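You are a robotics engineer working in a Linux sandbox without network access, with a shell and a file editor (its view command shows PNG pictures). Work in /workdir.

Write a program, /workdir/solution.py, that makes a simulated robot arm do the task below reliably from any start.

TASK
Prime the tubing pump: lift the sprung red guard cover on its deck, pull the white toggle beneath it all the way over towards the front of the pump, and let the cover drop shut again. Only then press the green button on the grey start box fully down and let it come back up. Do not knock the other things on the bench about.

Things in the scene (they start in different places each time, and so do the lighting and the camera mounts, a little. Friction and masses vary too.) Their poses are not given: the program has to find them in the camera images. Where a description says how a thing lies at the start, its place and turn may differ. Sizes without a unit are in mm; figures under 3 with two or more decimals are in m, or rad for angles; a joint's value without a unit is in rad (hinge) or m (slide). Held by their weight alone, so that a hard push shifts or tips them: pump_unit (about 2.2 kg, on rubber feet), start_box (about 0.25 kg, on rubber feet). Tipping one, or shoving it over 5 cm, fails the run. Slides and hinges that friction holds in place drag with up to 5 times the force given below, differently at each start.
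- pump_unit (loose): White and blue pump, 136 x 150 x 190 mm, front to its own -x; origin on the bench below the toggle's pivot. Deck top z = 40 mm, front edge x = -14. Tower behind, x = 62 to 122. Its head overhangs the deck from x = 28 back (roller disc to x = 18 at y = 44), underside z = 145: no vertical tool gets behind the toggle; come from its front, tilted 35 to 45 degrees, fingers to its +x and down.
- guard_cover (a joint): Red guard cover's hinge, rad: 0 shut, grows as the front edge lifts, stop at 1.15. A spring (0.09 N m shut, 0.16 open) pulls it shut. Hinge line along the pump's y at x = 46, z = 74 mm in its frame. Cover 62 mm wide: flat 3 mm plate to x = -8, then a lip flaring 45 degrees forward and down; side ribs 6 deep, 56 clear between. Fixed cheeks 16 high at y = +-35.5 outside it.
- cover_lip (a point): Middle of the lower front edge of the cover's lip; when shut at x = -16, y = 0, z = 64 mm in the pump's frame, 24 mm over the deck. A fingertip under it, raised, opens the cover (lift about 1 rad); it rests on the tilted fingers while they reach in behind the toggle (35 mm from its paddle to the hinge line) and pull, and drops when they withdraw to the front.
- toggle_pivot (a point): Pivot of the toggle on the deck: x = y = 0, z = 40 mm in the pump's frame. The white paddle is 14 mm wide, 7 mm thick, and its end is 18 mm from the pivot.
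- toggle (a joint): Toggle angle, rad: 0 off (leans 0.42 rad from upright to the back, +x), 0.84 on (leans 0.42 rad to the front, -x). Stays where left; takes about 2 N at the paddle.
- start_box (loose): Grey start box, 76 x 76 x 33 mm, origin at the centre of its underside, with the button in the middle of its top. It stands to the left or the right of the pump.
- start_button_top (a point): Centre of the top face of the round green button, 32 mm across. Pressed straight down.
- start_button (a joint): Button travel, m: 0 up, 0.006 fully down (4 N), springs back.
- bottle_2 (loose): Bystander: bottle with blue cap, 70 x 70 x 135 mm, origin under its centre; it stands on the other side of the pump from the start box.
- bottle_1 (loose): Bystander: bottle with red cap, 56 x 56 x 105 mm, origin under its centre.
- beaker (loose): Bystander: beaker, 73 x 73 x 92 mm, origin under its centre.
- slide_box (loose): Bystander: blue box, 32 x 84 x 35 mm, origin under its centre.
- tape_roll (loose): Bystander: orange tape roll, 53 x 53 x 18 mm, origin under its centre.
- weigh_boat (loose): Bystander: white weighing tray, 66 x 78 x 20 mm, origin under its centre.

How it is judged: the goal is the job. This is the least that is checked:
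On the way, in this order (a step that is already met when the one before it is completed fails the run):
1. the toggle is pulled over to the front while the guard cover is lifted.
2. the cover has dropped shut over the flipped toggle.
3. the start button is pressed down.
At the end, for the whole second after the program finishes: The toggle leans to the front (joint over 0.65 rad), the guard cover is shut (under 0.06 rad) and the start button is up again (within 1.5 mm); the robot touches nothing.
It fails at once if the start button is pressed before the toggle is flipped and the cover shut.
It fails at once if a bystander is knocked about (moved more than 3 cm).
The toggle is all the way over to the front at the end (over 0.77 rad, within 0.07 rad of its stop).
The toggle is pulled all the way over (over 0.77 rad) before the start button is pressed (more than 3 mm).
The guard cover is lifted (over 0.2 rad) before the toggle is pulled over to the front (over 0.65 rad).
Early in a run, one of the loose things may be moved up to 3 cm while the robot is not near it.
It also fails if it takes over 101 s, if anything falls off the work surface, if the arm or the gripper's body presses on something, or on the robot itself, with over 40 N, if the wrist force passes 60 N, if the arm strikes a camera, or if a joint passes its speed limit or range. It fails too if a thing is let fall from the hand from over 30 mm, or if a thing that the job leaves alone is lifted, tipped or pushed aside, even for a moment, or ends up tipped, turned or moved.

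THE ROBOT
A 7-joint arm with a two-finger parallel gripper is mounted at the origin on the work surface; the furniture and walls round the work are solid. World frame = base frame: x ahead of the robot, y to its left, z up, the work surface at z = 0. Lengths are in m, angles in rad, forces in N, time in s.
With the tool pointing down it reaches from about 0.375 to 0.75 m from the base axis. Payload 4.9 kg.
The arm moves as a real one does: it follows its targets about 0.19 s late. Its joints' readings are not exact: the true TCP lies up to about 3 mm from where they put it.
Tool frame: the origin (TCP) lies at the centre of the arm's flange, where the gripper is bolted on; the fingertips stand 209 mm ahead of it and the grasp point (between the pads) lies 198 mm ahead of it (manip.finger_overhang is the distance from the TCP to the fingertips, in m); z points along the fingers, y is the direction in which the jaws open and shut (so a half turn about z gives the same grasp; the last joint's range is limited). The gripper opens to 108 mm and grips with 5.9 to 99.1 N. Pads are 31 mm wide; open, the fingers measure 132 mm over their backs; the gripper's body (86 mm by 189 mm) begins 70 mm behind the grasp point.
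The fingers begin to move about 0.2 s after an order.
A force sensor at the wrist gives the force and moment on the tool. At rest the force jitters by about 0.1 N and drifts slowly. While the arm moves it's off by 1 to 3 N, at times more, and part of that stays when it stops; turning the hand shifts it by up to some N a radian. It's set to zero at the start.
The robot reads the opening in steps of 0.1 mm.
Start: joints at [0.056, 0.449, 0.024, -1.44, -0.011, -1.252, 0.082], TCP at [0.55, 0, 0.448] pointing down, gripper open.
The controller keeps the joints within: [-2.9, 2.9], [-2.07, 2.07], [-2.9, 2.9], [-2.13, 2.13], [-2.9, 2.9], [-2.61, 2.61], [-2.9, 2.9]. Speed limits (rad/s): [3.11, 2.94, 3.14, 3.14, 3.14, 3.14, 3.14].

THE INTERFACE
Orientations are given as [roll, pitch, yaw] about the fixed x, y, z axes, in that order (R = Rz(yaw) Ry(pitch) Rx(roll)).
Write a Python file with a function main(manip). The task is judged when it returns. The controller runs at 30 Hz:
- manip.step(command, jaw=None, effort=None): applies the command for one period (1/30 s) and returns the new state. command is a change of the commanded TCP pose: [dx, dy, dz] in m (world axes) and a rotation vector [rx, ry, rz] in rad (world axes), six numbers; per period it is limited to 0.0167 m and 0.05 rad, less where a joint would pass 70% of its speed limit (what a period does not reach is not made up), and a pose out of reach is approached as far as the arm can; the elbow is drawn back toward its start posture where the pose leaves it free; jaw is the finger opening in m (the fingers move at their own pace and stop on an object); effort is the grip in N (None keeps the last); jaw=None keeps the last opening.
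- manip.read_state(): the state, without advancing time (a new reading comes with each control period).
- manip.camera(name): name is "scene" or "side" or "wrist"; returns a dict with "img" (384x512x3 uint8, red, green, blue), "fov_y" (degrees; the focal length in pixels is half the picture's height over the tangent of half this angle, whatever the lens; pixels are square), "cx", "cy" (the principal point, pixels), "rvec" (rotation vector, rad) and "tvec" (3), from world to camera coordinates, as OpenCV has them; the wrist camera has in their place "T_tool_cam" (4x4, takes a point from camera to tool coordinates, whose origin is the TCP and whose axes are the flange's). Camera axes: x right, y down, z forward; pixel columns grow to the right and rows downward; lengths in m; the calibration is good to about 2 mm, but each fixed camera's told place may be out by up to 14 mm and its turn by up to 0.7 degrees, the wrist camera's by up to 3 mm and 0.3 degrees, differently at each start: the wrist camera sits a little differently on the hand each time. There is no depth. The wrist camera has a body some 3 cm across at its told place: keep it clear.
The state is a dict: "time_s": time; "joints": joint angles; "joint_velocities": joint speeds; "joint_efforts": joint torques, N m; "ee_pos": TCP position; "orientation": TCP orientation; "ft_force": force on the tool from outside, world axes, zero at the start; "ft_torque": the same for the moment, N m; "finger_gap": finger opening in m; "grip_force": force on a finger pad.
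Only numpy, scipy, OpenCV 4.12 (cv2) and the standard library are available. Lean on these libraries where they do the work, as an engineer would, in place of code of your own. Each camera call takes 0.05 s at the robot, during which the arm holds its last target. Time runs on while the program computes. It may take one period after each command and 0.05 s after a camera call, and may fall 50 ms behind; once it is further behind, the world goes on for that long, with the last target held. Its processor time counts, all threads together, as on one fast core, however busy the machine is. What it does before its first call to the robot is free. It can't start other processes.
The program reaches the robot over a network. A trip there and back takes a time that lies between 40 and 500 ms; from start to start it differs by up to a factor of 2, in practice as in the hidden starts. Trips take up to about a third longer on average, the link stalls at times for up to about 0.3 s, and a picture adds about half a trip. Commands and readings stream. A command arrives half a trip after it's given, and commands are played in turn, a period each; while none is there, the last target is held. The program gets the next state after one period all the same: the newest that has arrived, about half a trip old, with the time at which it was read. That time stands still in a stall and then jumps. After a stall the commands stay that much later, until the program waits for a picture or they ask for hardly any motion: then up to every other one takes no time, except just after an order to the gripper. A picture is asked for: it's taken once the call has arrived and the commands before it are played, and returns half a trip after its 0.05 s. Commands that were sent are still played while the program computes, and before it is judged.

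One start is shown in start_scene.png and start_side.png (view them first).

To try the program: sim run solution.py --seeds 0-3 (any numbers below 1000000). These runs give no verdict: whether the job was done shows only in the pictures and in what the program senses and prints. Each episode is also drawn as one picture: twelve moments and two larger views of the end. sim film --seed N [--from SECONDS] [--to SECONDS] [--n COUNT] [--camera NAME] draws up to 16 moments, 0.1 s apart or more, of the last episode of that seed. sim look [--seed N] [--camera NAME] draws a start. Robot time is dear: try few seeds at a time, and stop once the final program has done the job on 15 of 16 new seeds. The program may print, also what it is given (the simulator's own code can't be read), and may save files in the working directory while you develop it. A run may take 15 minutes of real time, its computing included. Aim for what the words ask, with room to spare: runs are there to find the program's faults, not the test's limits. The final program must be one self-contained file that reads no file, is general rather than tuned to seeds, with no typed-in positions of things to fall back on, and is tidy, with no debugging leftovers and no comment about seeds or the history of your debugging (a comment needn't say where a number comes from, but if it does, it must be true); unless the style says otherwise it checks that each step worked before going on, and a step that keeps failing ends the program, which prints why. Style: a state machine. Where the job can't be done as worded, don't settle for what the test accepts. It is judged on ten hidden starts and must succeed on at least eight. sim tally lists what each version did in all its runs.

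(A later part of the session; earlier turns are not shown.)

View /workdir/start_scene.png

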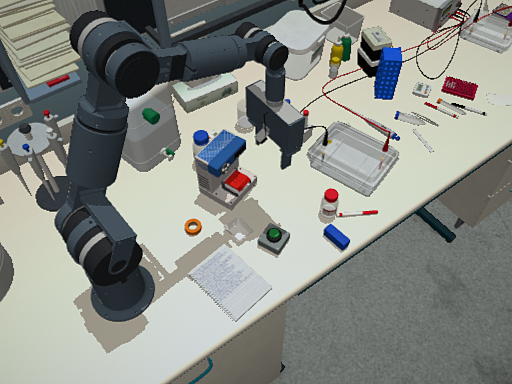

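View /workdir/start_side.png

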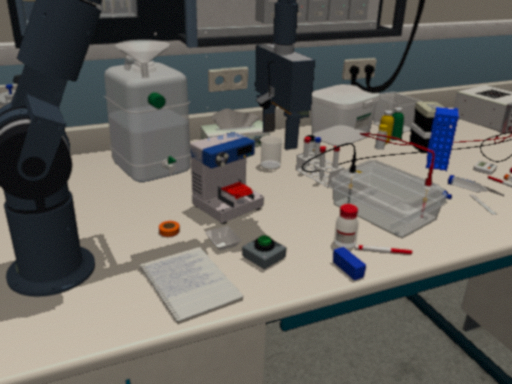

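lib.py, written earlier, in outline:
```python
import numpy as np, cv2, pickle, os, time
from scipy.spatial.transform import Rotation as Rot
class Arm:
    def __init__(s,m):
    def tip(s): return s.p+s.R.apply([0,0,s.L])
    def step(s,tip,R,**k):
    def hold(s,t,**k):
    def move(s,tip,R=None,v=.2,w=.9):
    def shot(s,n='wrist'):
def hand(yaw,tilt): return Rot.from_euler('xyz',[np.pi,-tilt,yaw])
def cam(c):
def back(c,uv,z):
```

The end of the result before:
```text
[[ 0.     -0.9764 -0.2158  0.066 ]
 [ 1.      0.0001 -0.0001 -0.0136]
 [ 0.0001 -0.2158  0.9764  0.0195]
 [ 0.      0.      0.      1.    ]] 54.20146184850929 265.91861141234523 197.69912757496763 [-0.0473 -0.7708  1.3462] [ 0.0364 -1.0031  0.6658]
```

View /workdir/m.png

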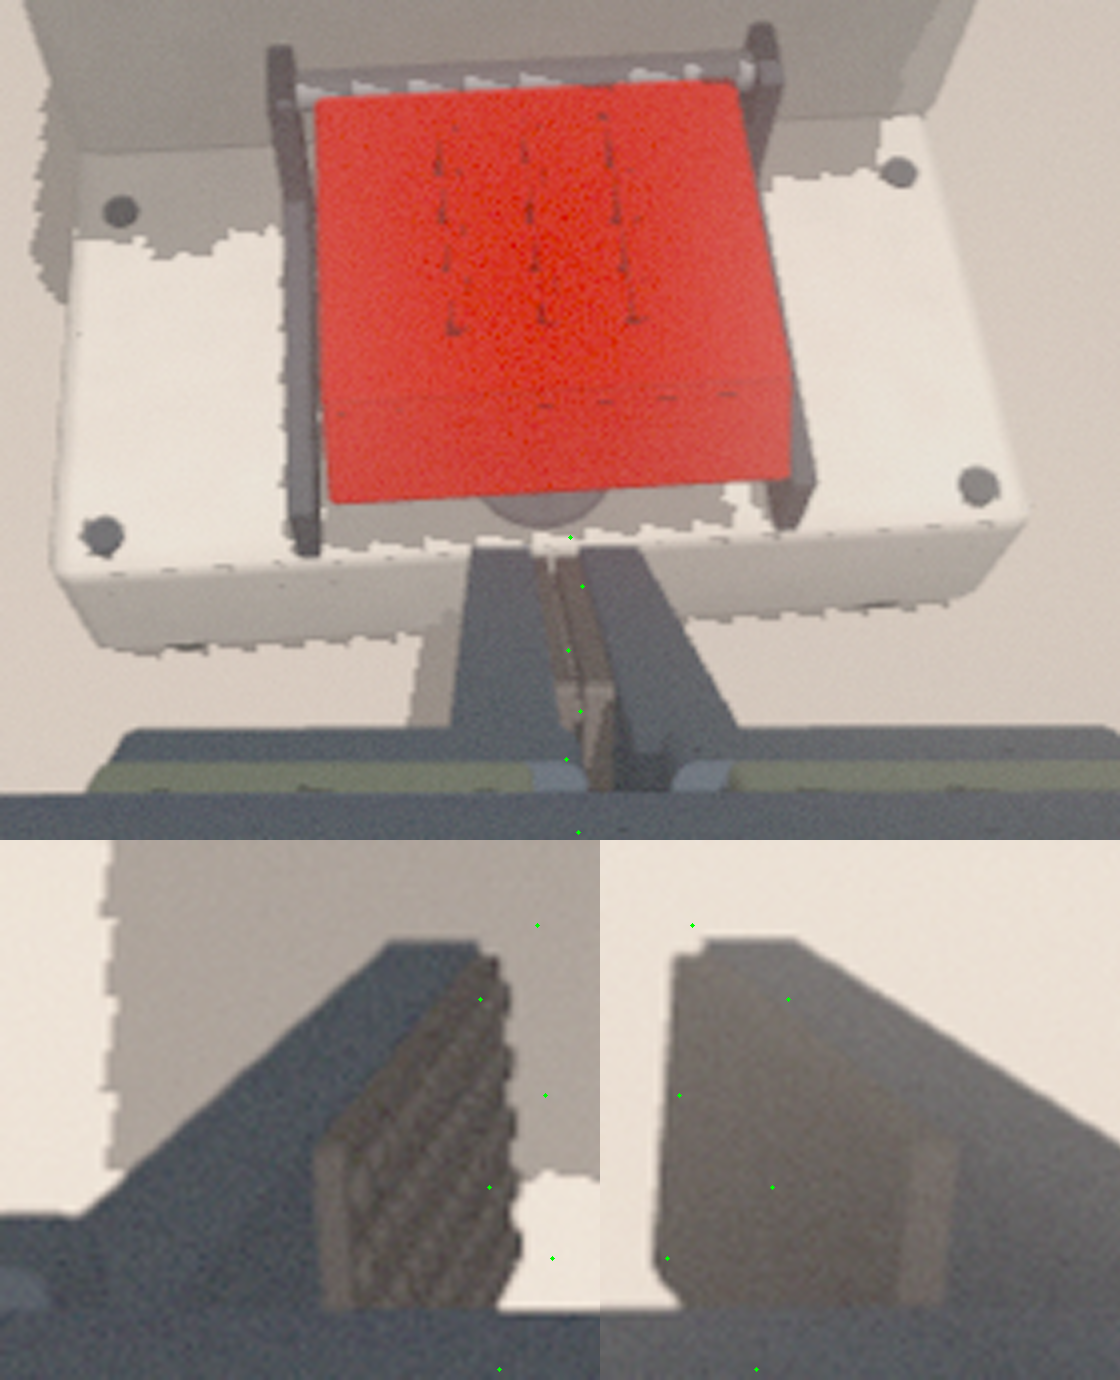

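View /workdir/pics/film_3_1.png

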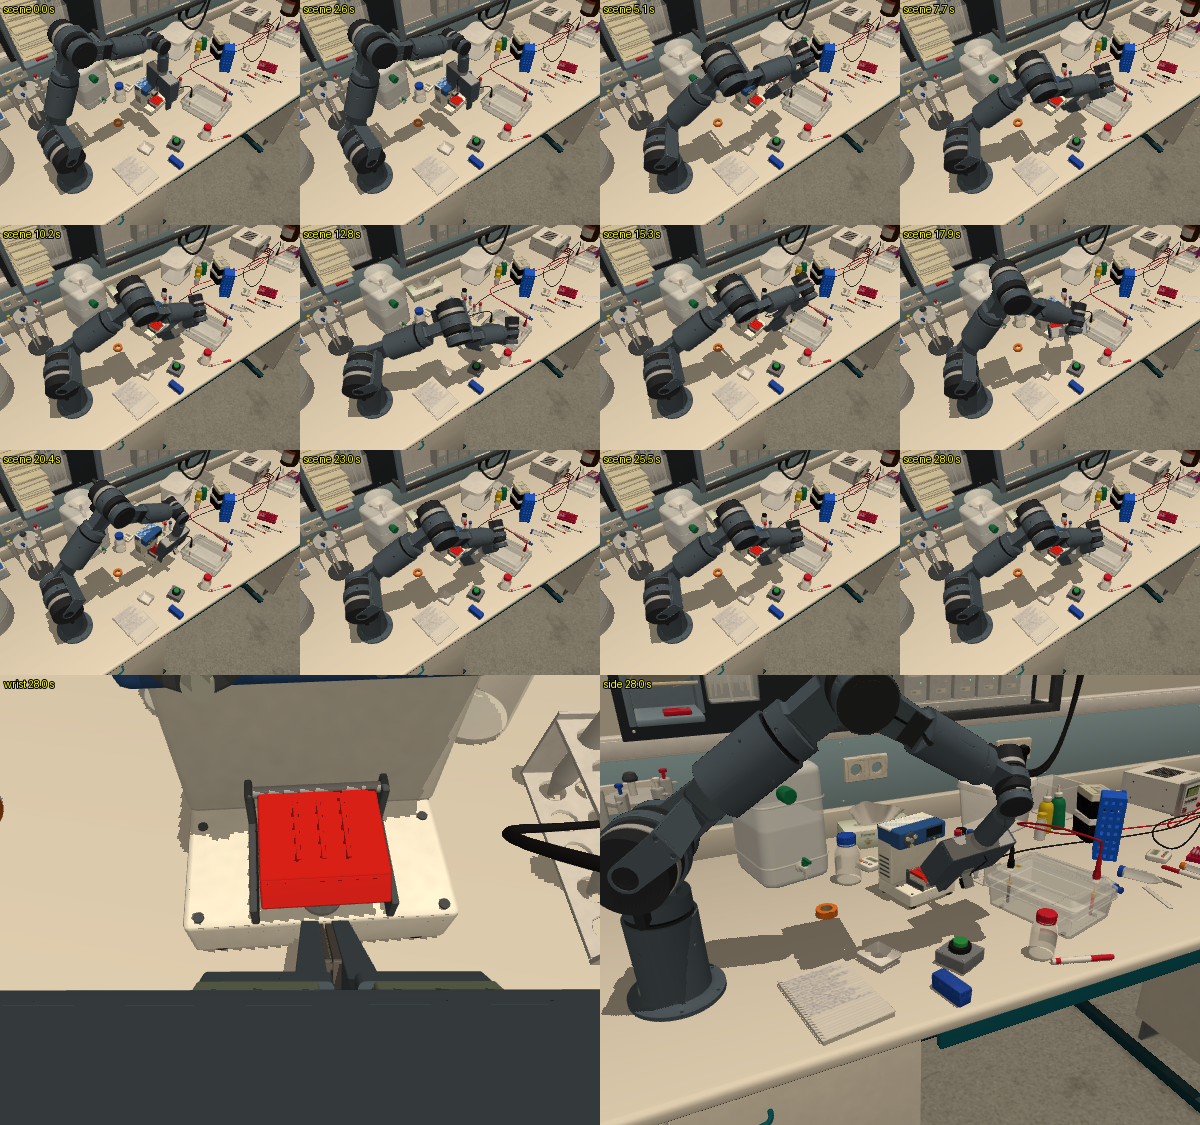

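```bash
cd /workdir; cat > an2.py <<'E'
from lib import *
from scipy.optimize import least_squares
from scipy.ndimage import map_coordinates
S,o,yaw=pickle.load(open('d/p1.pkl','rb'))
V=[s for s in S if s['name']=='wrist']
def dots(img):
    g=np.log(cv2.GaussianBlur(img.max(2).astype('f4'),(0,0),.7)+5)
    bh=cv2.morphologyEx(g,cv2.MORPH_BLACKHAT,np.ones((13,13)))
    n,l,st,c=cv2.connectedComponentsWithStats((bh>.35).astype('u1'))
    return np.array([c[i] for i in range(1,n) if 6<st[i,4]<130 and st[i,4]>.6*st[i,2]*st[i,3] and max(st[i,2:4])<1.6*min(st[i,2:4])])
def P(x,c,p):
    K,R,t=cam(c); t=t+R@x[4:7]/1e3; R=R@Rot.from_rotvec(x[7:10]).as_matrix()
    q=(Rot.from_euler('z',x[3]).apply(np.array(p)/1e3)+x[:3]-t)@R; q=q[:,:2]/q[:,2:]
    q=q*(1+x[10]*(q**2).sum(1,keepdims=True))
    return q*K[0,0]+K[:2,2]
scr=lambda x:np.array([[x[11],x[13],x[14]],[x[11],-x[13],x[14]],[x[12],x[13],x[14]],[x[12],-x[13],x[14]]])
def edges(x): # outline
    w=x[15]
    return [([x[16],w-3,x[17]],[x[16],-w+3,x[17]]),([40,-w,x[17]],[-5,-w,x[17]]),([x[18],-w+3,x[19]],[x[18],w-3,x[19]]),([-5,w,x[17]],[40,w,x[17]])]
x=np.r_[o,yaw,np.zeros(7),-7,53,66,41,31,44,75.5,-16,64.]
obs=[(V[-1],np.arange(4),np.array([[150+102/4,80+536/4],[150+978/4,80+486/4],[150+121/4,80+211/4],[150+898/4,80+172/4]])-.5)]
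x[[0,1,3,12,13]]=least_squares(lambda u:(P(y:=np.r_[u[:2],0,u[2],x[4:12],u[3:],x[14:]],V[-1],scr(y))-obs[0][2]).ravel(),x[[0,1,3,12,13]],x_scale='jac').x; print(x)
for it in range(4):
    obs=[];eo=[]
    for c in V:
        d=dots(c['img']); u=P(x,c,scr(x)); D=np.linalg.norm(u[:,None]-d,axis=2); ok=np.where(D.min(1)<(7 if it==0 else 2))[0]
        obs.append((c,ok,d[D.argmin(1)][ok]))
        im=c['img'].astype('f4'); red=im[...,0]-im[...,1:].mean(2)*1.08
        for k,e in enumerate(edges(x)):
            if k in(1,3):
                cp=Rot.from_euler('z',-x[3]).apply(cam(c)[2]-x[:3])*1e3
                if cp[1]*np.sign(e[0][1])>31: continue
            a,b=P(x,c,e); t=(b-a)/np.linalg.norm(b-a); n=np.array([t[1],-t[0]]); s=np.arange(-8,8.01,.25); pts=[]
            for u in np.linspace(0,1,12):
                q=a+(b-a)*u+s[:,None]*n; v=map_coordinates(red,q.T[::-1],order=1); 
                j=np.argmin(v[4:]-v[:-4])+2; w=np.clip(v[:-1]-v[1:],0,None)*(abs(np.arange(len(v)-1)-j)<8); pts.append(a+(b-a)*u+n*((s[:-1]+.125)@w/w.sum()))
            eo.append((c,k,np.array(pts)))
    def res(x):
        r=[(P(x,c,scr(x))[ok]-d).ravel() for c,ok,d in obs]
        for c,k,pts in eo:
            a,b=P(x,c,edges(x)[k]); t=(b-a)/np.linalg.norm(b-a); r.append(.4*(pts-a)@[t[1],-t[0]])
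        r.append([(x[18]+16)*10,(x[19]-64)*10,*(x[7:10]/.01)])
        return np.concatenate(r)
    f=least_squares(res,x,x_scale='jac',loss='soft_l1',f_scale=.5); x=f.x
    print([len(o[1]) for o in obs],np.std(f.fun),'\n',x[:11],'\n',x[11:])
pickle.dump(x,open('d/x1.pkl','wb'))
T=V[0]['T_tool_cam']; t=T[:3,3]+T[:3,:3]@x[4:7]/1e3; R=T[:3,:3]@Rot.from_rotvec(x[7:10]).as_matrix(); K=cam(V[0])[0]; print(t)
for uv in [(150+471/4,80+547/4),(150+638/4,80+547/4),(100+389/6,200+101/6),(380+196/6,200+99/6),(100+497/6,200+116/6),(380+73/6,200+115/6),(380+53/6,200+425/6),(150+450/4,80+727/4),(150+738/4,80+727/4)]:
    q=cv2.undistortPoints(np.array([[uv]])-.5,K,np.array([x[10],0,0,0]))[0,0]; d=R@np.r_[q,1]; print((t+d*(.2091-t[2])/d[2])*1e3,(t+d*(.0155-t[0])/d[0])*1e3)
E
python3 an2.py
```

```text
[  0.6265   0.1283   0.      -4.4804   0.       0.       0.       0.       0.       0.       0.      -7.      53.391   66.0603  41.      31.      44.
  75.5    -16.      64.    ]
[4, 3, 4, 4, 4, 4, 3, 4, 4, 4] 0.17232967917498013 
 [ 0.6278  0.1302  0.0009 -4.4794  1.0468 -2.1839  2.1115 -0.0031  0.001  -0.0007  0.0167] 
 [ -6.9966  52.7998  65.6728  39.6477  30.5312  44.1011  74.7466 -16.      64.    ]
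[4, 3, 4, 4, 4, 4, 3, 4, 4, 4] 0.16974007251192466 
 [ 0.6278  0.1301  0.0009 -4.4793  1.0418 -2.1384  2.1117 -0.003   0.001  -0.0007  0.0173] 
 [ -6.9909  52.8076  65.6746  39.635   30.5366  44.1281  74.7086 -16.      64.    ]
[4, 3, 4, 4, 4, 4, 3, 4, 4, 4] 0.16946575363852384 
 [ 0.6278  0.1301  0.0009 -4.4793  1.0421 -2.1376  2.1149 -0.003   0.001  -0.0007  0.0173] 
 [ -6.9903  52.8076  65.6738  39.6345  30.5365  44.129   74.7081 -16.      64.    ]
[4, 3, 4, 4, 4, 4, 3, 4, 4, 4] 0.1696717728602647 
 [ 0.6278  0.1301  0.0009 -4.4793  1.0416 -2.1378  2.1141 -0.003   0.001  -0.0007  0.0173] 
 [ -6.9901  52.8081  65.6741  39.6339  30.5372  44.1304  74.7049 -16.      64.    ]
[ 0.0677 -0.0126  0.022 ]
[ 15.9017 -11.7054 209.1   ] [ 15.5    -11.6987 210.5519]
[ 15.9205   9.8651 209.1   ] [ 15.5     10.0474 210.6202]
[ 15.829  -64.8114 209.1   ] [ 15.5    -65.1429 210.2875]
[ 16.1183  62.9896 209.1   ] [ 15.5     63.8959 211.3439]
[ 14.4927 -55.606  209.1   ] [ 15.5    -54.7909 205.5558]
[ 14.6764  52.5696 209.1   ] [ 15.5     51.5572 206.1923]
[-13.8954  52.8787 209.1   ] [ 15.5     29.2887 141.6732]
[ -8.8548 -14.4501 209.1   ] [ 15.5    -13.8538 149.5554]
[ -8.8088  23.7605 209.1   ] [ 15.5     12.2104 149.632 ]
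```

```bash
cd /workdir; cat > an3.py <<'E'
exec(open('an2.py').read().split('scr=')[0])
x=pickle.load(open('d/x1.pkl','rb'))
out=[]
for i,(x0,y0) in ((6,(160,80)),(9,(160,15)),(8,(130,80))):
    c=S[i];k=5; im=cv2.resize(c['img'][y0:y0+170,x0:x0+250,::-1],None,fx=k,fy=k,interpolation=cv2.INTER_CUBIC)
    pts=[[X,y,Z] for X,Z in((-14,40),(62,40),(46,74)) for y in np.arange(-75,76,5)]+[[10*np.cos(t),10*np.sin(t),41] for t in np.arange(0,6.3,.2)]+[[-8,y,75.5] for y in range(-30,31,5)]
    for p in P(x,c,np.array(pts)+[1,0,-.9]): cv2.circle(im,(int((p[0]-x0+.5)*k),int((p[1]-y0+.5)*k)),2,(255,0,0),-1)
    out.append(im)
cv2.imwrite('m.png',np.vstack(out[:2]))
c=S[2]; im=c['img'].astype(int); g=((im[...,1]-np.maximum(im[...,0],im[...,2]))>30).astype('u1'); g[:,:300]=0
ct=max(cv2.findContours(g,0,1)[0],key=len)[:,0]
for z in (.04,.05,.06): print(cv2.fitEllipse(np.array([back(c,p,z)[:2]*1e3 for p in ct],'f4')))
for n,uv,z in (('carboy',(178,160),0),('carboy',(140,188),0),('tank',(312,160),0.02),('tank',(365,196),0.0)): print(n,back(S[0],uv,z))
E
python3 an3.py
```

View /workdir/m.png

```text
((548.7118530273438, -151.83436584472656), (30.73094367980957, 31.060012817382812), 6.681553363800049)
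((550.4447631835938, -147.56826782226562), (29.938711166381836, 30.25931167602539), 6.681630611419678)
((552.1776733398438, -143.30215454101562), (29.146488189697266, 29.458602905273438), 6.681750297546387)
carboy [0.4101 0.3731 0.    ]
carboy [0.2419 0.3351 0.    ]
tank [0.7878 0.0893 0.02  ]
tank [ 0.8448 -0.1245  0.    ]
```

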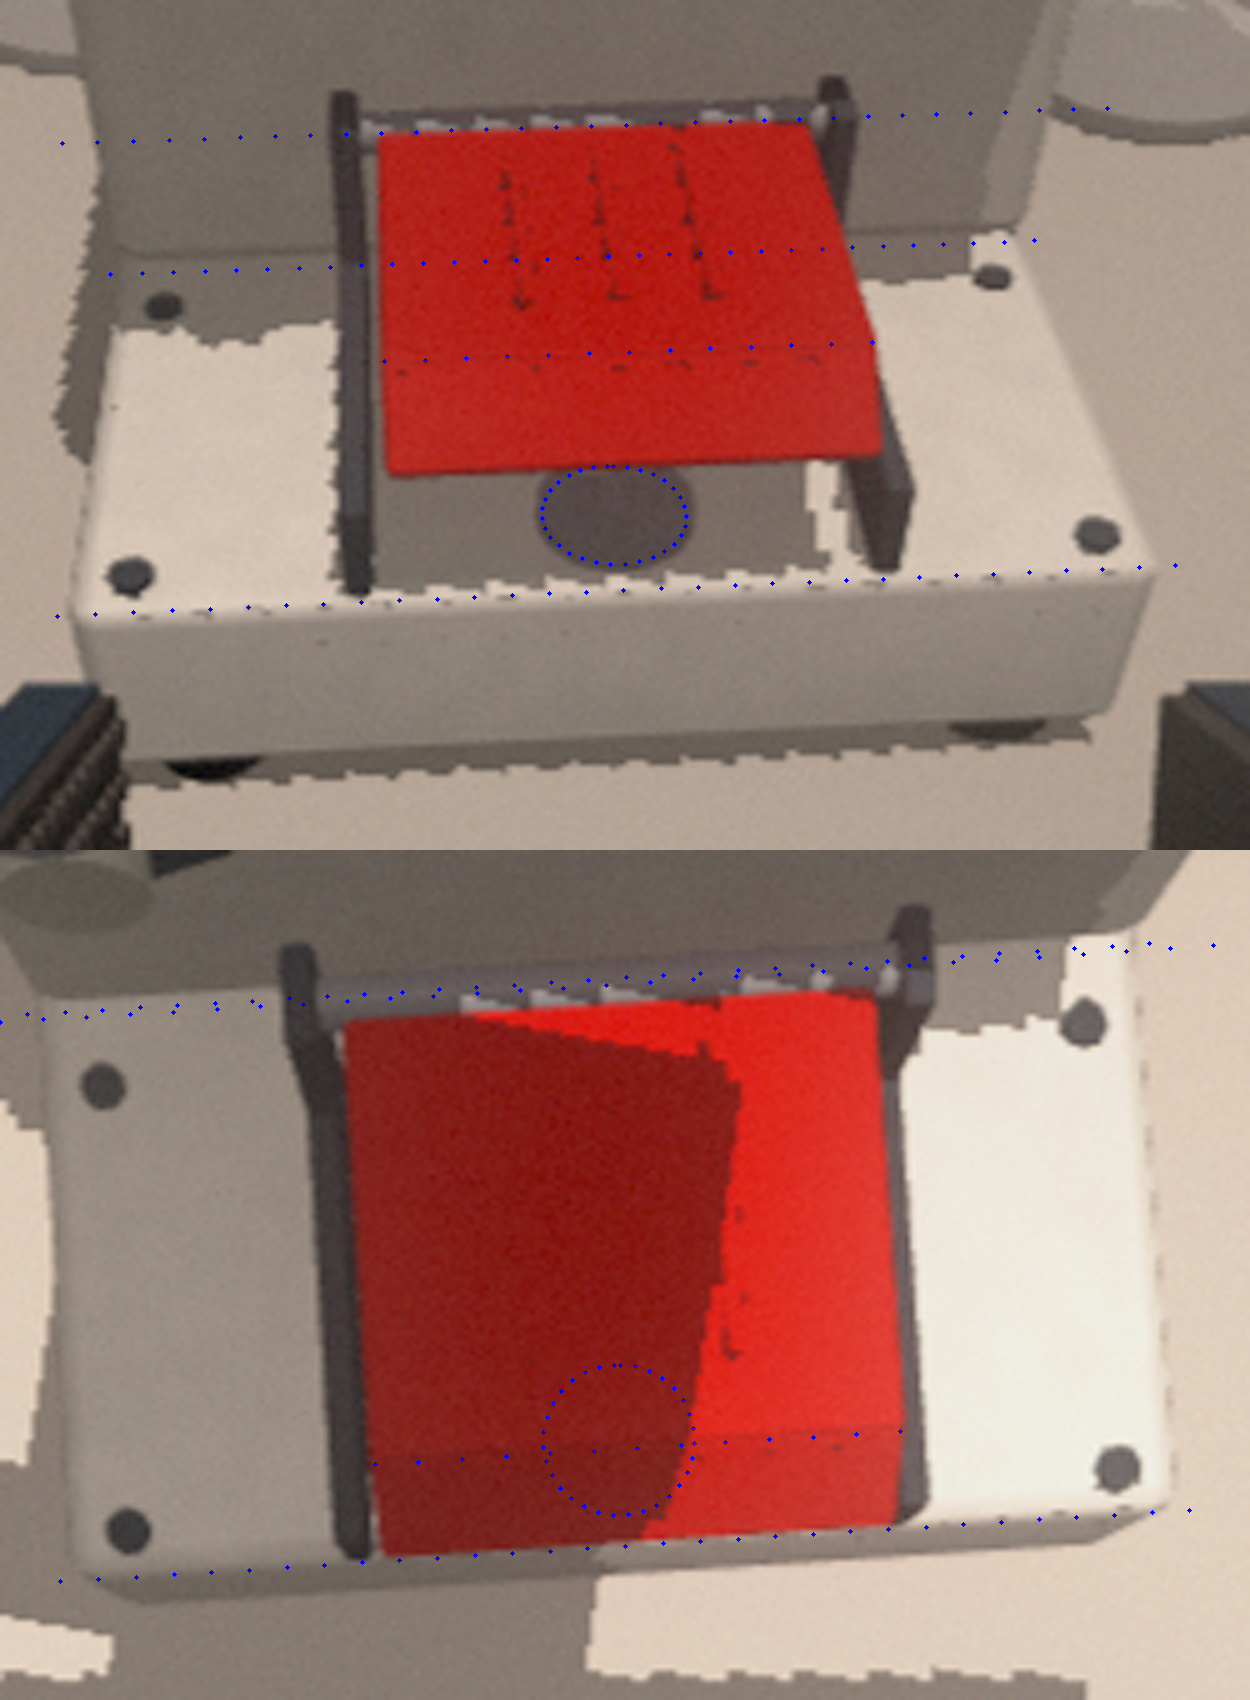

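```bash
cd /workdir; cat > head.py <<'E'
"""Prime the tubing pump: lift the guard, pull the toggle, let the guard drop, press start.

The shut fingers are the tool throughout. Tilted, their upper tip edge lifts the guard by
its lip; they then slide in behind the toggle and roll it over with their lower face.
Lengths are in m and angles in rad. A "profile" point is (x, z) in the pump's frame.
"""
import cv2
import numpy as np
from scipy.ndimage import map_coordinates
from scipy.optimize import least_squares
from scipy.spatial.transform import Rotation

MM = 1e-3
RATE = 30
UP = np.array([0.0, 0.0, 1.0])

# Pump features that the cameras see, in the pump's frame.
COVER_MIDDLE = np.array([13, 0, 74]) * MM
COVER_AREA = 61 * 62 * MM**2
COVER_EDGES = np.array([  # clockwise seen from above
    [[43.1, 27, 75.5], [43.1, -27, 75.5]],
    [[39, -30.7, 75.5], [-5, -30.7, 75.5]],
    [[-17, -27, 65], [-17, 27, 65]],
    [[-5, 30.7, 75.5], [39, 30.7, 75.5]]]) * MM
SCREWS = np.array([[x, y, 40.5] for x in (-8, 52) for y in (-66, 66)]) * MM
BLUE_HEAD = np.array([[x, y, z] for x, z in ((28, 180), (36, 190), (48, 190), (58, 190))
                      for y in range(-66, 67, 12)]) * MM

FINGER_HALF_WIDTH = 15.5 * MM


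class StepFailed(Exception):
    """A step's check did not pass."""


# ---------------------------------------------------------------- geometry

def hand_turn(yaw, tilt=0.0):
    """Fingers down, leaning by `tilt` towards the heading `yaw`, the camera on that side."""
    return Rotation.from_euler("xyz", [np.pi, -tilt, yaw])


def pump_to_world(pose, points):
    """`pose` is the pump's [x, y, z, yaw]."""
    c, s = np.cos(pose[3]), np.sin(pose[3])
    return np.asarray(points) @ np.array([[c, s, 0], [-s, c, 0], [0, 0, 1]]) + pose[:3]


class View:
    """A picture with its camera's place and turn in some frame."""

    def __init__(self, shot, turn, place):
        self.img = shot["img"].astype(np.float32)
        self.focal = len(self.img) / 2 / np.tan(np.radians(shot["fov_y"]) / 2)
        self.centre = np.array([shot["cx"], shot["cy"]])
        self.turn, self.place = turn, place

    def project(self, points):
        local = (points - self.place) @ self.turn
        return self.centre + self.focal * local[..., :2] / local[..., 2:]

    def on_level(self, pixels, height):
        """Where the rays through `pixels` meet the plane z = `height`."""
        flat = (np.atleast_2d(pixels) - self.centre) / self.focal
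        rays = np.c_[flat, np.ones(len(flat))] @ self.turn.T
        return self.place + rays * (height - self.place[2]) / rays[:, 2:]


# ---------------------------------------------------------------- vision

RED, GREEN, BLUE = range(3)


def excess(img, channel):
    """By how much one colour channel exceeds both of the others."""
    return img[..., channel] - np.maximum(img[..., channel - 1], img[..., channel - 2])


def colour_mask(img, channel, share):
    img = cv2.GaussianBlur(img, (3, 3), 0)
    return (excess(img, channel) > np.maximum(share * img[..., channel], 10)).astype(np.uint8)


def outlines(mask):
    found, _ = cv2.findContours(mask, cv2.RETR_EXTERNAL, cv2.CHAIN_APPROX_NONE)
    return [outline[:, 0] for outline in found if cv2.contourArea(outline) > 40]


def log_brightness(img):
    return np.log(cv2.cvtColor(img, cv2.COLOR_RGB2GRAY) + 20)


def sample(image, pixels):
    return map_coordinates(image, [pixels[..., 1], pixels[..., 0]], order=1, mode="nearest")


def edge_normals(segments):
    along = segments[:, 1] - segments[:, 0]
    return along[:, ::-1] * [1, -1] / np.linalg.norm(along, axis=1, keepdims=True)


def find_edges(image, segments, reach):
    """Points within `reach` pixels of clockwise `segments` where `image` falls off outwards."""
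    normals = edge_normals(segments)[:, None]
    bases = np.linspace(segments[:, 0], segments[:, 1], 10, axis=1)
    offsets = np.arange(-reach, reach + 0.1, 0.25)
    probes = bases[:, :, None] + offsets[:, None] * normals[:, None]
    fall = np.clip(-np.gradient(sample(image, probes), axis=2), 1e-6, None)
    peak = offsets[fall.argmax(axis=2)]
    fall *= abs(offsets - peak[..., None]) <= 1.5
    return bases + (fall @ offsets / fall.sum(axis=2))[..., None] * normals


def edge_misses(segments, points):
    return np.einsum("ijk,ik->ij", points - segments[:, :1], edge_normals(segments)).ravel()


def finger_edges(gap, overhang):
    """The fingers' tip edges and backs in the tool frame, clockwise in the wrist picture."""
    def corner(side, out, back):
        return [FINGER_HALF_WIDTH, side * (gap / 2 + out * MM), overhang - back * MM]
    return np.array([[corner(-1, 11.7, 30), corner(-1, 10.75, 3)],
                     [corner(-1, 9.5, 0), corner(-1, 4.5, 0)],
                     [corner(1, 4.5, 0), corner(1, 9.5, 0)],
                     [corner(1, 10.75, 3), corner(1, 11.7, 30)]])


def fit_camera_shift(shots, overhang):
    """The wrist camera's offset from its told place, from pictures of open and shut fingers."""
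    views = [View(s, s["T_tool_cam"][:3, :3], s["T_tool_cam"][:3, 3]) for s in shots]
    models = [finger_edges(s["state"]["finger_gap"], overhang) for s in shots]
    darkness = [-log_brightness(view.img) for view in views]

    def segments(shift):
        return [view.project(model - shift) for view, model in zip(views, models)]

    def misses(shift, points):
        return np.concatenate([edge_misses(*pair) for pair in zip(segments(shift), points)])

    shift = np.zeros(3)
    for reach in (11, 7, 4, 3):
        points = [find_edges(*pair, reach) for pair in zip(darkness, segments(shift))]
        fit = least_squares(misses, shift, args=(points,), x_scale=MM, loss="soft_l1", f_scale=0.3)
        shift = fit.x
    if np.mean(abs(fit.fun) < 1) < 0.7 or np.linalg.norm(shift) > 8 * MM:
        raise StepFailed("the fingertips are not clear in the wrist pictures")
    return shift


def spot_pump(view):
    """(score, rough pose) for each cover-sized red patch that has a blue head behind it."""
    blue = cv2.GaussianBlur(colour_mask(view.img, BLUE, 0.25).astype(np.float32), (0, 0), 1.5)
    found = []
    for outline in outlines(colour_mask(view.img, RED, 0.45)):
        patch = cv2.convexHull(view.on_level(outline, COVER_MIDDLE[2])[:, :2].astype(np.float32))
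        moments = cv2.moments(patch)
        if not 0.35 < moments["m00"] / COVER_AREA < 1.9:
            continue
        middle = np.array([moments["m10"], moments["m01"]]) / moments["m00"]
        if np.linalg.norm(middle) > 0.85:
            continue
        poses = np.array([[*(middle - COVER_MIDDLE[0] * np.array([np.cos(yaw), np.sin(yaw)])), 0, yaw]
                          for yaw in np.radians(np.arange(-180, 180, 3))])
        heads = np.array([pump_to_world(pose, BLUE_HEAD) for pose in poses])
        scores = sample(blue, view.project(heads)).mean(axis=1)
        if scores.max() > 0.45:
            found.append((scores.max(), poses[scores.argmax()]))
    return found


def find_screws(view, pose):
    """Indices and pixels of the deck screws that show as dark dots near where `pose` has them."""
    grey = cv2.GaussianBlur(log_brightness(view.img), (0, 0), 0.7)
    dark = cv2.morphologyEx(grey, cv2.MORPH_BLACKHAT, np.ones((13, 13))) > 0.25
    _, _, stats, centres = cv2.connectedComponentsWithStats(dark.astype(np.uint8))
    width, height, area = stats[:, 2:].T
    dots = centres[(area > 6) & (area < 140) & (area > 0.55 * np.maximum(width, height) ** 2)]
    distance = np.linalg.norm(view.project(pump_to_world(pose, SCREWS))[:, None] - dots, axis=2)
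    screws, matches = np.nonzero(distance < 5)
    return screws, dots[matches]


def fit_pump(view, pose):
    """Refine the pump's pose on the outline of the shut cover and on the deck screws."""
    redness = cv2.GaussianBlur(np.clip(excess(view.img, RED), 0, None), (0, 0), 0.6)
    inside = cv2.erode(colour_mask(view.img, RED, 0.45), np.ones((3, 3)))
    # Dividing by the nearby level of red keeps shadows on the cover from passing for edges.
    level = cv2.blur(redness * inside, (9, 9)) / (cv2.blur(inside.astype(np.float32), (9, 9)) + 1e-6)
    cover = np.where(inside, 1, np.minimum(redness / np.where(level > 5, level, 255), 1))

    def misses(pose, points, screws, dots):
        edges = edge_misses(view.project(pump_to_world(pose, COVER_EDGES)), points)
        heads = view.project(pump_to_world(pose, SCREWS[screws])) - dots
        return np.r_[edges, np.tile(heads.ravel(), 4), pose[2] / (5 * MM)]

    for reach in (16, 10, 5, 3):
        points = find_edges(cover, view.project(pump_to_world(pose, COVER_EDGES)), reach)
        screws, dots = find_screws(view, pose) if reach <= 5 else ([], np.empty((0, 2)))
        fit = least_squares(misses, pose, args=(points, screws, dots), x_scale=[MM, MM, MM, 0.02],
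                            loss="soft_l1", f_scale=0.4)
        pose = fit.x
    matched = (abs(fit.fun[:points.size // 2]) < 1.2).reshape(len(COVER_EDGES), -1).mean(axis=1)
    if matched.min() < 0.6 or abs(pose[2]) > 12 * MM:
        raise StepFailed("the wrist picture does not match a pump with its cover shut")
    return pose
E
cat > t1.py <<'E'
exec(open('head.py').read())
import pickle,time
np.set_printoptions(precision=4,suppress=True)
S=pickle.load(open('d/p1.pkl','rb'))[0]
for s in S: s['state']=s['st']
t=time.process_time(); sh=fit_camera_shift([S[3],S[4],S[10]],.2091); print(sh,time.process_time()-t, fit_camera_shift([S[2],S[13]],.2091))
for s in S:
    if 'rvec' in s:
        R=Rotation.from_rotvec(s['rvec']).as_matrix().T; print(spot_pump(View(s,R,-R@s['tvec'])))
    else:
        R=Rotation.from_euler('xyz',s['st']['orientation']).as_matrix(); T=s['T_tool_cam']; v=View(s,R@T[:3,:3],s['st']['ee_pos']+R@(T[:3,3]+sh))
        try: p=fit_pump(v,np.array([.624,.133,0,1.7])); print(spot_pump(v),p,len(find_screws(v,p)[0]))
        except StepFailed as e: print(e)
E
python3 t1.py
cat head.py lib.py - > probe2.py <<'E'
def main(m):
    a=Arm(m); pose=np.array([.6278,.1301,0,1.804]); tilt=np.radians(40)
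    A=np.array([np.sin(tilt),-np.cos(tilt)]); N=np.array([np.cos(tilt),np.sin(tilt)])
    W=lambda p:pump_to_world(pose,np.array([p[0],0,p[1]])/1e3)
    def shot():
        a.hold(.6); s=a.shot(); s['state']=s['st']; return s
    def F(tag):
        R=Rot.from_euler('z',-pose[3]); f=R.apply(a.st['ft_force']-f0); tip=R.apply(a.st['ee_pos']+Rot.from_euler('xyz',a.st['orientation']).apply([0,0,a.L])-a.tip())*1e3
        print(tag,'t %.1f Fn %.1f Fa %.1f Fy %.1f  en %.2f ea %.2f'%(a.st['time_s'],f[::2]@N,f[::2]@A,f[1],tip[::2]@N,tip[::2]@A)); return np.linalg.norm(f)
    def rot(v,t): return np.array([v[0]*np.cos(t)+v[1]*np.sin(t),-v[0]*np.sin(t)+v[1]*np.cos(t)])
    try:
        a.move(W((-110,220)),hand(pose[3],tilt)); s1=shot(); a.hold(.1,jaw=0,effort=40)
        a.move(W((-50,62))); s=shot(); sh=fit_camera_shift([s1,s],a.L)
        R=Rotation.from_euler('xyz',s['st']['orientation']).as_matrix(); T=s['T_tool_cam']; v=View(s,R@T[:3,:3],s['st']['ee_pos']+R@(T[:3,3]+sh))
        pose=fit_pump(v,pose); print(sh,pose); f0=a.st['ft_force']
        lift=lambda t:np.array([46,74])+rot(np.array([-62,-10]),t)+A*10-N*15.5
        a.move(W(lift(0)-[14,0]),hand(pose[3],tilt),v=.05); a.move(W(lift(0)),v=.03); shot(); F('under')
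        for t in np.linspace(0,.95,90):
            a.step(W(lift(t)),a.R)
            if int(t/.95*89+.5)%10==0: F('lift')
        shot(); F('top'); a.hold(.6,jaw=.024); shot(); F('open'); a.hold(1,jaw=0)
        hook=lambda p,dn,da:np.array([0,40])+rot(np.array([3.5,18]),.42-p)+N*(15.5+dn)+A*da
        for da in (-25,-10,-3,0,2,4,6):
            a.move(W(hook(0,2.2,da)),v=.03); a.hold(.7)
            if F('in %d'%da)>10: break
        shot()
        for p,dn,da in [(0,1,6),(0,0,6)]+[(p,0,6-2*p) for p in (.1,.2,.3,.4,.5,.6,.7,.77,.84)]+[(.84,-d,4.3-d/2) for d in (.5,1,1.5,2,2.5,3)]:
            a.move(W(hook(p,dn,da)),v=.01); a.hold(.7)
            if F('pull %.2f %.1f'%(p,dn))>14: break
        a.move(W(hook(p,4,da)),v=.03); a.move(W(lift(.95)),v=.04); F('out'); a.hold(.6,jaw=.024); shot(); a.hold(1,jaw=0)
        for t in np.linspace(.95,.3,50): a.step(W(lift(t)),a.R)
        a.move(W(lift(.3)-[30,0]),v=.03); shot()
        a.move(W((-70,60)),hand(pose[3],1.)); shot()
        B=np.array([.549,-.152,0]); a.move(W((-110,220)),hand(pose[3],tilt)); a.move(B+[0,0,.2],hand(1.57,0)); shot(); a.move(B+[-.06,-.04,.08]); shot(); a.move(B+[.06,-.04,.08]); shot(); a.move(B+[0,-.04,.07]); shot()
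        a.move(B+[0,0,.06]); shot(); f0=a.st['ft_force']
        for z in np.arange(54,30,-1):
            a.move(B+[0,0,z/1e3]); a.hold(.5)
            if F('press %d'%z)>9: break
        shot(); a.move(B+[0,0,.1])
    finally: pickle.dump((a.shots,a.log,pose,sh),open('d/p2.pkl','wb'))
E
sim run probe2.py --seeds 1;python3 -c "
import cv2,numpy as np,pickle
S=pickle.load(open('d/p2.pkl','rb'))[0]
im=[s['img'][:290,:,::-1] for s in S]
cv2.imwrite('m.png',np.vstack([np.hstack(im[i:i+3]) for i in range(0,15,3)]))"
```

View /workdir/m.png

```text
[0.0013 0.002  0.0002] 0.020378692999999948 [0.0011 0.002  0.0008]
[]
[(np.float32(0.76103896), array([0.6227, 0.1022, 0.    , 2.0944]))]
[(np.float32(0.89756125), array([0.631 , 0.1323, 0.    , 1.9373]))] [0.629  0.1312 0.003  1.8036] 4
[(np.float32(0.90111256), array([0.6303, 0.1313, 0.    , 1.9373]))] [0.6283 0.1308 0.0021 1.8042] 4
[(np.float32(0.9080332), array([0.6311, 0.1309, 0.    , 1.9897]))] [0.6285 0.1304 0.0019 1.8028] 4
[(np.float32(0.6299595), array([0.617 , 0.1332, 0.    , 0.8378]))] [0.6284 0.1304 0.0016 1.8023] 4
[(np.float32(0.8454573), array([ 0.6132,  0.1424,  0.    , -0.1047]))] [0.6285 0.1299 0.0012 1.8006] 2
[(np.float32(0.9152424), array([0.6293, 0.1315, 0.    , 1.885 ]))] [0.6284 0.1312 0.002  1.8042] 4
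[(np.float32(0.7737761), array([0.6361, 0.1351, 0.    , 2.5656]))] [0.6279 0.1293 0.0021 1.8009] 3
[] [0.6283 0.1312 0.0018 1.803 ] 4
[(np.float32(0.5998301), array([0.6171, 0.1329, 0.    , 0.8378]))] [0.6284 0.1301 0.0015 1.8017] 4
[(np.float32(0.8605423), array([0.611 , 0.1035, 0.    , 1.9897]))]
[]
[(np.float32(0.54896545), array([0.6384, 0.141 , 0.    , 2.9845]))] [0.6283 0.1303 0.0018 1.8009] 3
seed 1: ran (73.69 s)
  peaks (forces smoothed over 0.04 s; joint_speed as a share of its limit): {'wrist_N': 11.48, 'joint_speed': 0.33}
  printed:
    0 wrist 4.2333 [0.0001 0.     0.0002] [0.0003 0.0001 0.    ] [-0.4601  0.8716  0.5605 -0.8933  0.2515 -1.6599 -1.8391] [ 0.3115  0.9712 -0.2121]
    1 wrist 6.8667 [0.0001 0.     0.0001] [ 0.0003 -0.0002 -0.0003] [-0.376   0.9748  0.4563 -1.1437  0.2995 -1.3112 -1.9799] [0.339  1.0247 0.1348]
    [0.001  0.002  0.0014] [0.6285 0.1311 0.0005 1.8026]
    2 wrist 9.5083 [-0.     -0.0006 -0.0001] [-0.0007 -0.     -0.0011] [-0.3305  0.975   0.4272 -1.1888  0.3346 -1.2482 -1.9879] [ 2.41   -4.352   0.2698]
    under t 9.5 Fn -4.3 Fa -3.8 Fy -0.8  en -0.64 ea -0.28
    lift t 9.5 Fn -4.3 Fa -3.7 Fy -0.9  en -0.64 ea -0.28
    lift t 9.9 Fn -4.1 Fa -3.7 Fy -0.8  en -4.38 ea 5.27
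    lift t 10.2 Fn -5.7 Fa -2.1 Fy -0.6  en -7.95 ea 9.23
    lift t 10.5 Fn -5.8 Fa -1.8 Fy -0.3  en -8.57 ea 7.93
    lift t 10.9 Fn -5.2 Fa -2.4 Fy -0.5  en -9.67 ea 7.27
    lift t 11.2 Fn -5.3 Fa -3.2 Fy -0.1  en -10.30 ea 6.09
    lift t 11.5 Fn -5.9 Fa -3.8 Fy -0.1  en -11.47 ea 5.31
    lift t 11.9 Fn -4.7 Fa -3.7 Fy 1.8  en -11.69 ea 3.85
    lift t 12.2 Fn -3.8 Fa -3.5 Fy 1.2  en -11.86 ea 2.68
    3 wrist 13.7667 [0.     0.     0.0001] [ 0.0004  0.0003 -0.0002] [-0.3013  0.8912  0.413  -1.1918  0.3724 -1.3011 -1.9425] [ 2.1355 -2.34    0.0423]
    top t 13.8 Fn -2.9 Fa -2.3 Fy -1.0  en 0.18 ea -0.03
    4 wrist 15.6417 [ 0.0001 -0.      0.0002] [0.0004 0.0001 0.0001] [-0.2996  0.8912  0.4097 -1.1907  0.3746 -1.3022 -1.9442] [-1.1823 -0.5005 -2.6782]
    open t 15.6 Fn -2.7 Fa 1.4 Fy 1.8  en 0.20 ea -0.21
    in -25 t 18.3 Fn -3.1 Fa -2.8 Fy 0.4  en 0.14 ea -0.36
    in -10 t 19.7 Fn -3.1 Fa -2.6 Fy 0.5  en 0.17 ea -0.34
    in -3 t 20.8 Fn -3.0 Fa -3.2 Fy 0.4  en 0.20 ea -0.26
    in 0 t 21.8 Fn -2.7 Fa -2.9 Fy 0.1  en 0.18 ea -0.21
    in 2 t 22.8 Fn -2.5 Fa -2.7 Fy 0.2  en 0.16 ea -0.18
    in 4 t 23.8 Fn -2.5 Fa -2.6 Fy -0.1  en 0.17 ea -0.20
    in 6 t 24.8 Fn -2.7 Fa -2.4 Fy -0.2  en 0.16 ea -0.19
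    5 wrist 26.0 [ 0.0001 -0.      0.0002] [ 0.0004  0.0001 -0.0001] [-0.2558  0.9235  0.3968 -1.2475  0.3941 -1.2021 -1.9643] [ 1.3751 -2.5659  0.3015]
    pull 0.00 1.0 t 27.0 Fn -2.6 Fa -1.0 Fy 0.2  en 0.64 ea 0.41
    pull 0.00 0.0 t 28.0 Fn -2.0 Fa 1.7 Fy 0.3  en 0.27 ea -0.09
    pull 0.10 0.0 t 29.0 Fn 0.6 Fa 4.3 Fy -0.8  en 0.41 ea 0.42
    pull 0.20 0.0 t 30.0 Fn 0.4 Fa 4.0 Fy 0.1  en -0.01 ea -0.11
    pull 0.30 0.0 t 31.0 Fn 0.1 Fa 3.9 Fy 0.1  en 0.14 ea -0.14
    pull 0.40 0.0 t 32.0 Fn 0.4 Fa 4.0 Fy 0.7  en 0.24 ea -0.26
    pull 0.50 0.0 t 33.0 Fn 1.0 Fa 3.1 Fy 0.5  en 0.27 ea -0.20
    pull 0.60 0.0 t 34.0 Fn 0.6 Fa 3.2 Fy -0.3  en 0.08 ea -0.13
    pull 0.70 0.0 t 35.0 Fn 0.2 Fa 3.4 Fy -0.6  en 0.13 ea -0.11
    pull 0.77 0.0 t 36.0 Fn 0.6 Fa 3.6 Fy 0.1  en 0.14 ea -0.11
    pull 0.84 0.0 t 37.0 Fn 0.7 Fa 3.3 Fy 0.3  en 0.24 ea -0.07
    pull 0.84 -0.5 t 38.0 Fn 2.6 Fa 4.6 Fy -0.0  en 0.60 ea 0.07
    pull 0.84 -1.0 t 39.0 Fn 3.5 Fa 5.4 Fy -0.1  en 1.04 ea 0.28
    pull 0.84 -1.5 t 40.0 Fn 4.6 Fa 6.2 Fy -0.2  en 1.49 ea 0.49
    pull 0.84 -2.0 t 41.0 Fn 5.6 Fa 6.9 Fy -0.5  en 1.93 ea 0.72
    pull 0.84 -2.5 t 42.0 Fn 6.8 Fa 7.3 Fy -0.4  en 2.37 ea 0.93
    pull 0.84 -3.0 t 43.0 Fn 7.6 Fa 8.2 Fy -0.3  en 2.82 ea 1.14
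    out t 44.7 Fn -3.0 Fa 2.3 Fy 0.6  en -3.09 ea 13.73
    6 wrist 46.5583 [ 0.0001 -0.0001  0.0002] [ 0.0005  0.0001 -0.    ] [-0.2967  0.8917  0.4042 -1.189   0.3785 -1.3035 -1.9466] [ 0.1253 -1.7622 -1.1435]
    7 wrist 51.9583 [ 0.0001 -0.      0.0002] [0.0004 0.     0.0001] [-0.3528  0.974   0.4106 -1.1248  0.3343 -1.3286 -1.9971] [0.0597 0.9385 0.1877]
    8 wrist 53.7583 [0.0001 0.0001 0.0003] [ 0.0007 -0.0001  0.    ] [-0.4964  1.174   0.5473 -0.9312  0.401  -1.5486 -2.0519] [-0.2811  0.6442  0.3114]
    9 wrist 57.8083 [-0.     -0.0001  0.0001] [0.0001 0.0004 0.    ] [-0.2424  0.5107  0.0651 -1.4493 -0.0344 -1.1831 -1.7425] [0.7176 1.4644 0.3036]
    10 wrist 60.15 [-0.      0.      0.0001] [ 0.0005  0.0002 -0.    ] [-0.2983  0.5805 -0.0003 -1.7217  0.0008 -0.8397 -1.8691] [ 0.3019  0.9529 -0.1573]
    11 wrist 62.2417 [0.0001 0.0003 0.0002] [ 0.0004 -0.0001  0.0004] [-0.2798  0.7657  0.0655 -1.3455 -0.0524 -1.032  -1.776 ] [0.2196 1.0336 0.4051]
    12 wrist 63.975 [ 0.0001 -0.0002  0.0001] [ 0.0004 -0.     -0.0003] [-0.2853  0.683   0.0266 -1.5512 -0.0208 -0.9078 -1.8215] [0.3619 0.8428 0.0767]
    13 wrist 65.55 [ 0.0001 -0.0002  0.0003] [ 0.0003 -0.0003 -0.0005] [-0.211   0.6784  0.0161 -1.5967 -0.0127 -0.8663 -1.7598] [ 0.233   1.2018 -0.0116]
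    press 54 t 66.4 Fn 0.6 Fa -1.3 Fy 0.1  en 1.13 ea -1.24
    press 53 t 67.1 Fn 1.8 Fa -1.7 Fy 1.0  en 0.36 ea -0.36
    press 52 t 68.0 Fn 2.2 Fa -2.0 Fy 1.0  en 0.27 ea -0.26
    press 51 t 68.8 Fn 2.5 Fa -2.4 Fy 0.9  en 0.24 ea -0.23
    press 50 t 69.5 Fn 3.0 Fa -2.5 Fy 1.3  en 0.29 ea -0.30
    press 49 t 70.3 Fn 6.9 Fa -6.3 Fy 1.8  en 0.42 ea -0.47
    14 wrist 71.5917 [ 0.0001 -0.      0.0006] [ 0.0003 -0.0002  0.    ] [-0.2056  0.6953  0.0081 -1.6019 -0.0065 -0.8442 -1.7651] [-1.9449  2.0981 10.0089]
seed 1 drawn, picture: /workdir/pics/film_4_1.png
1 run
```

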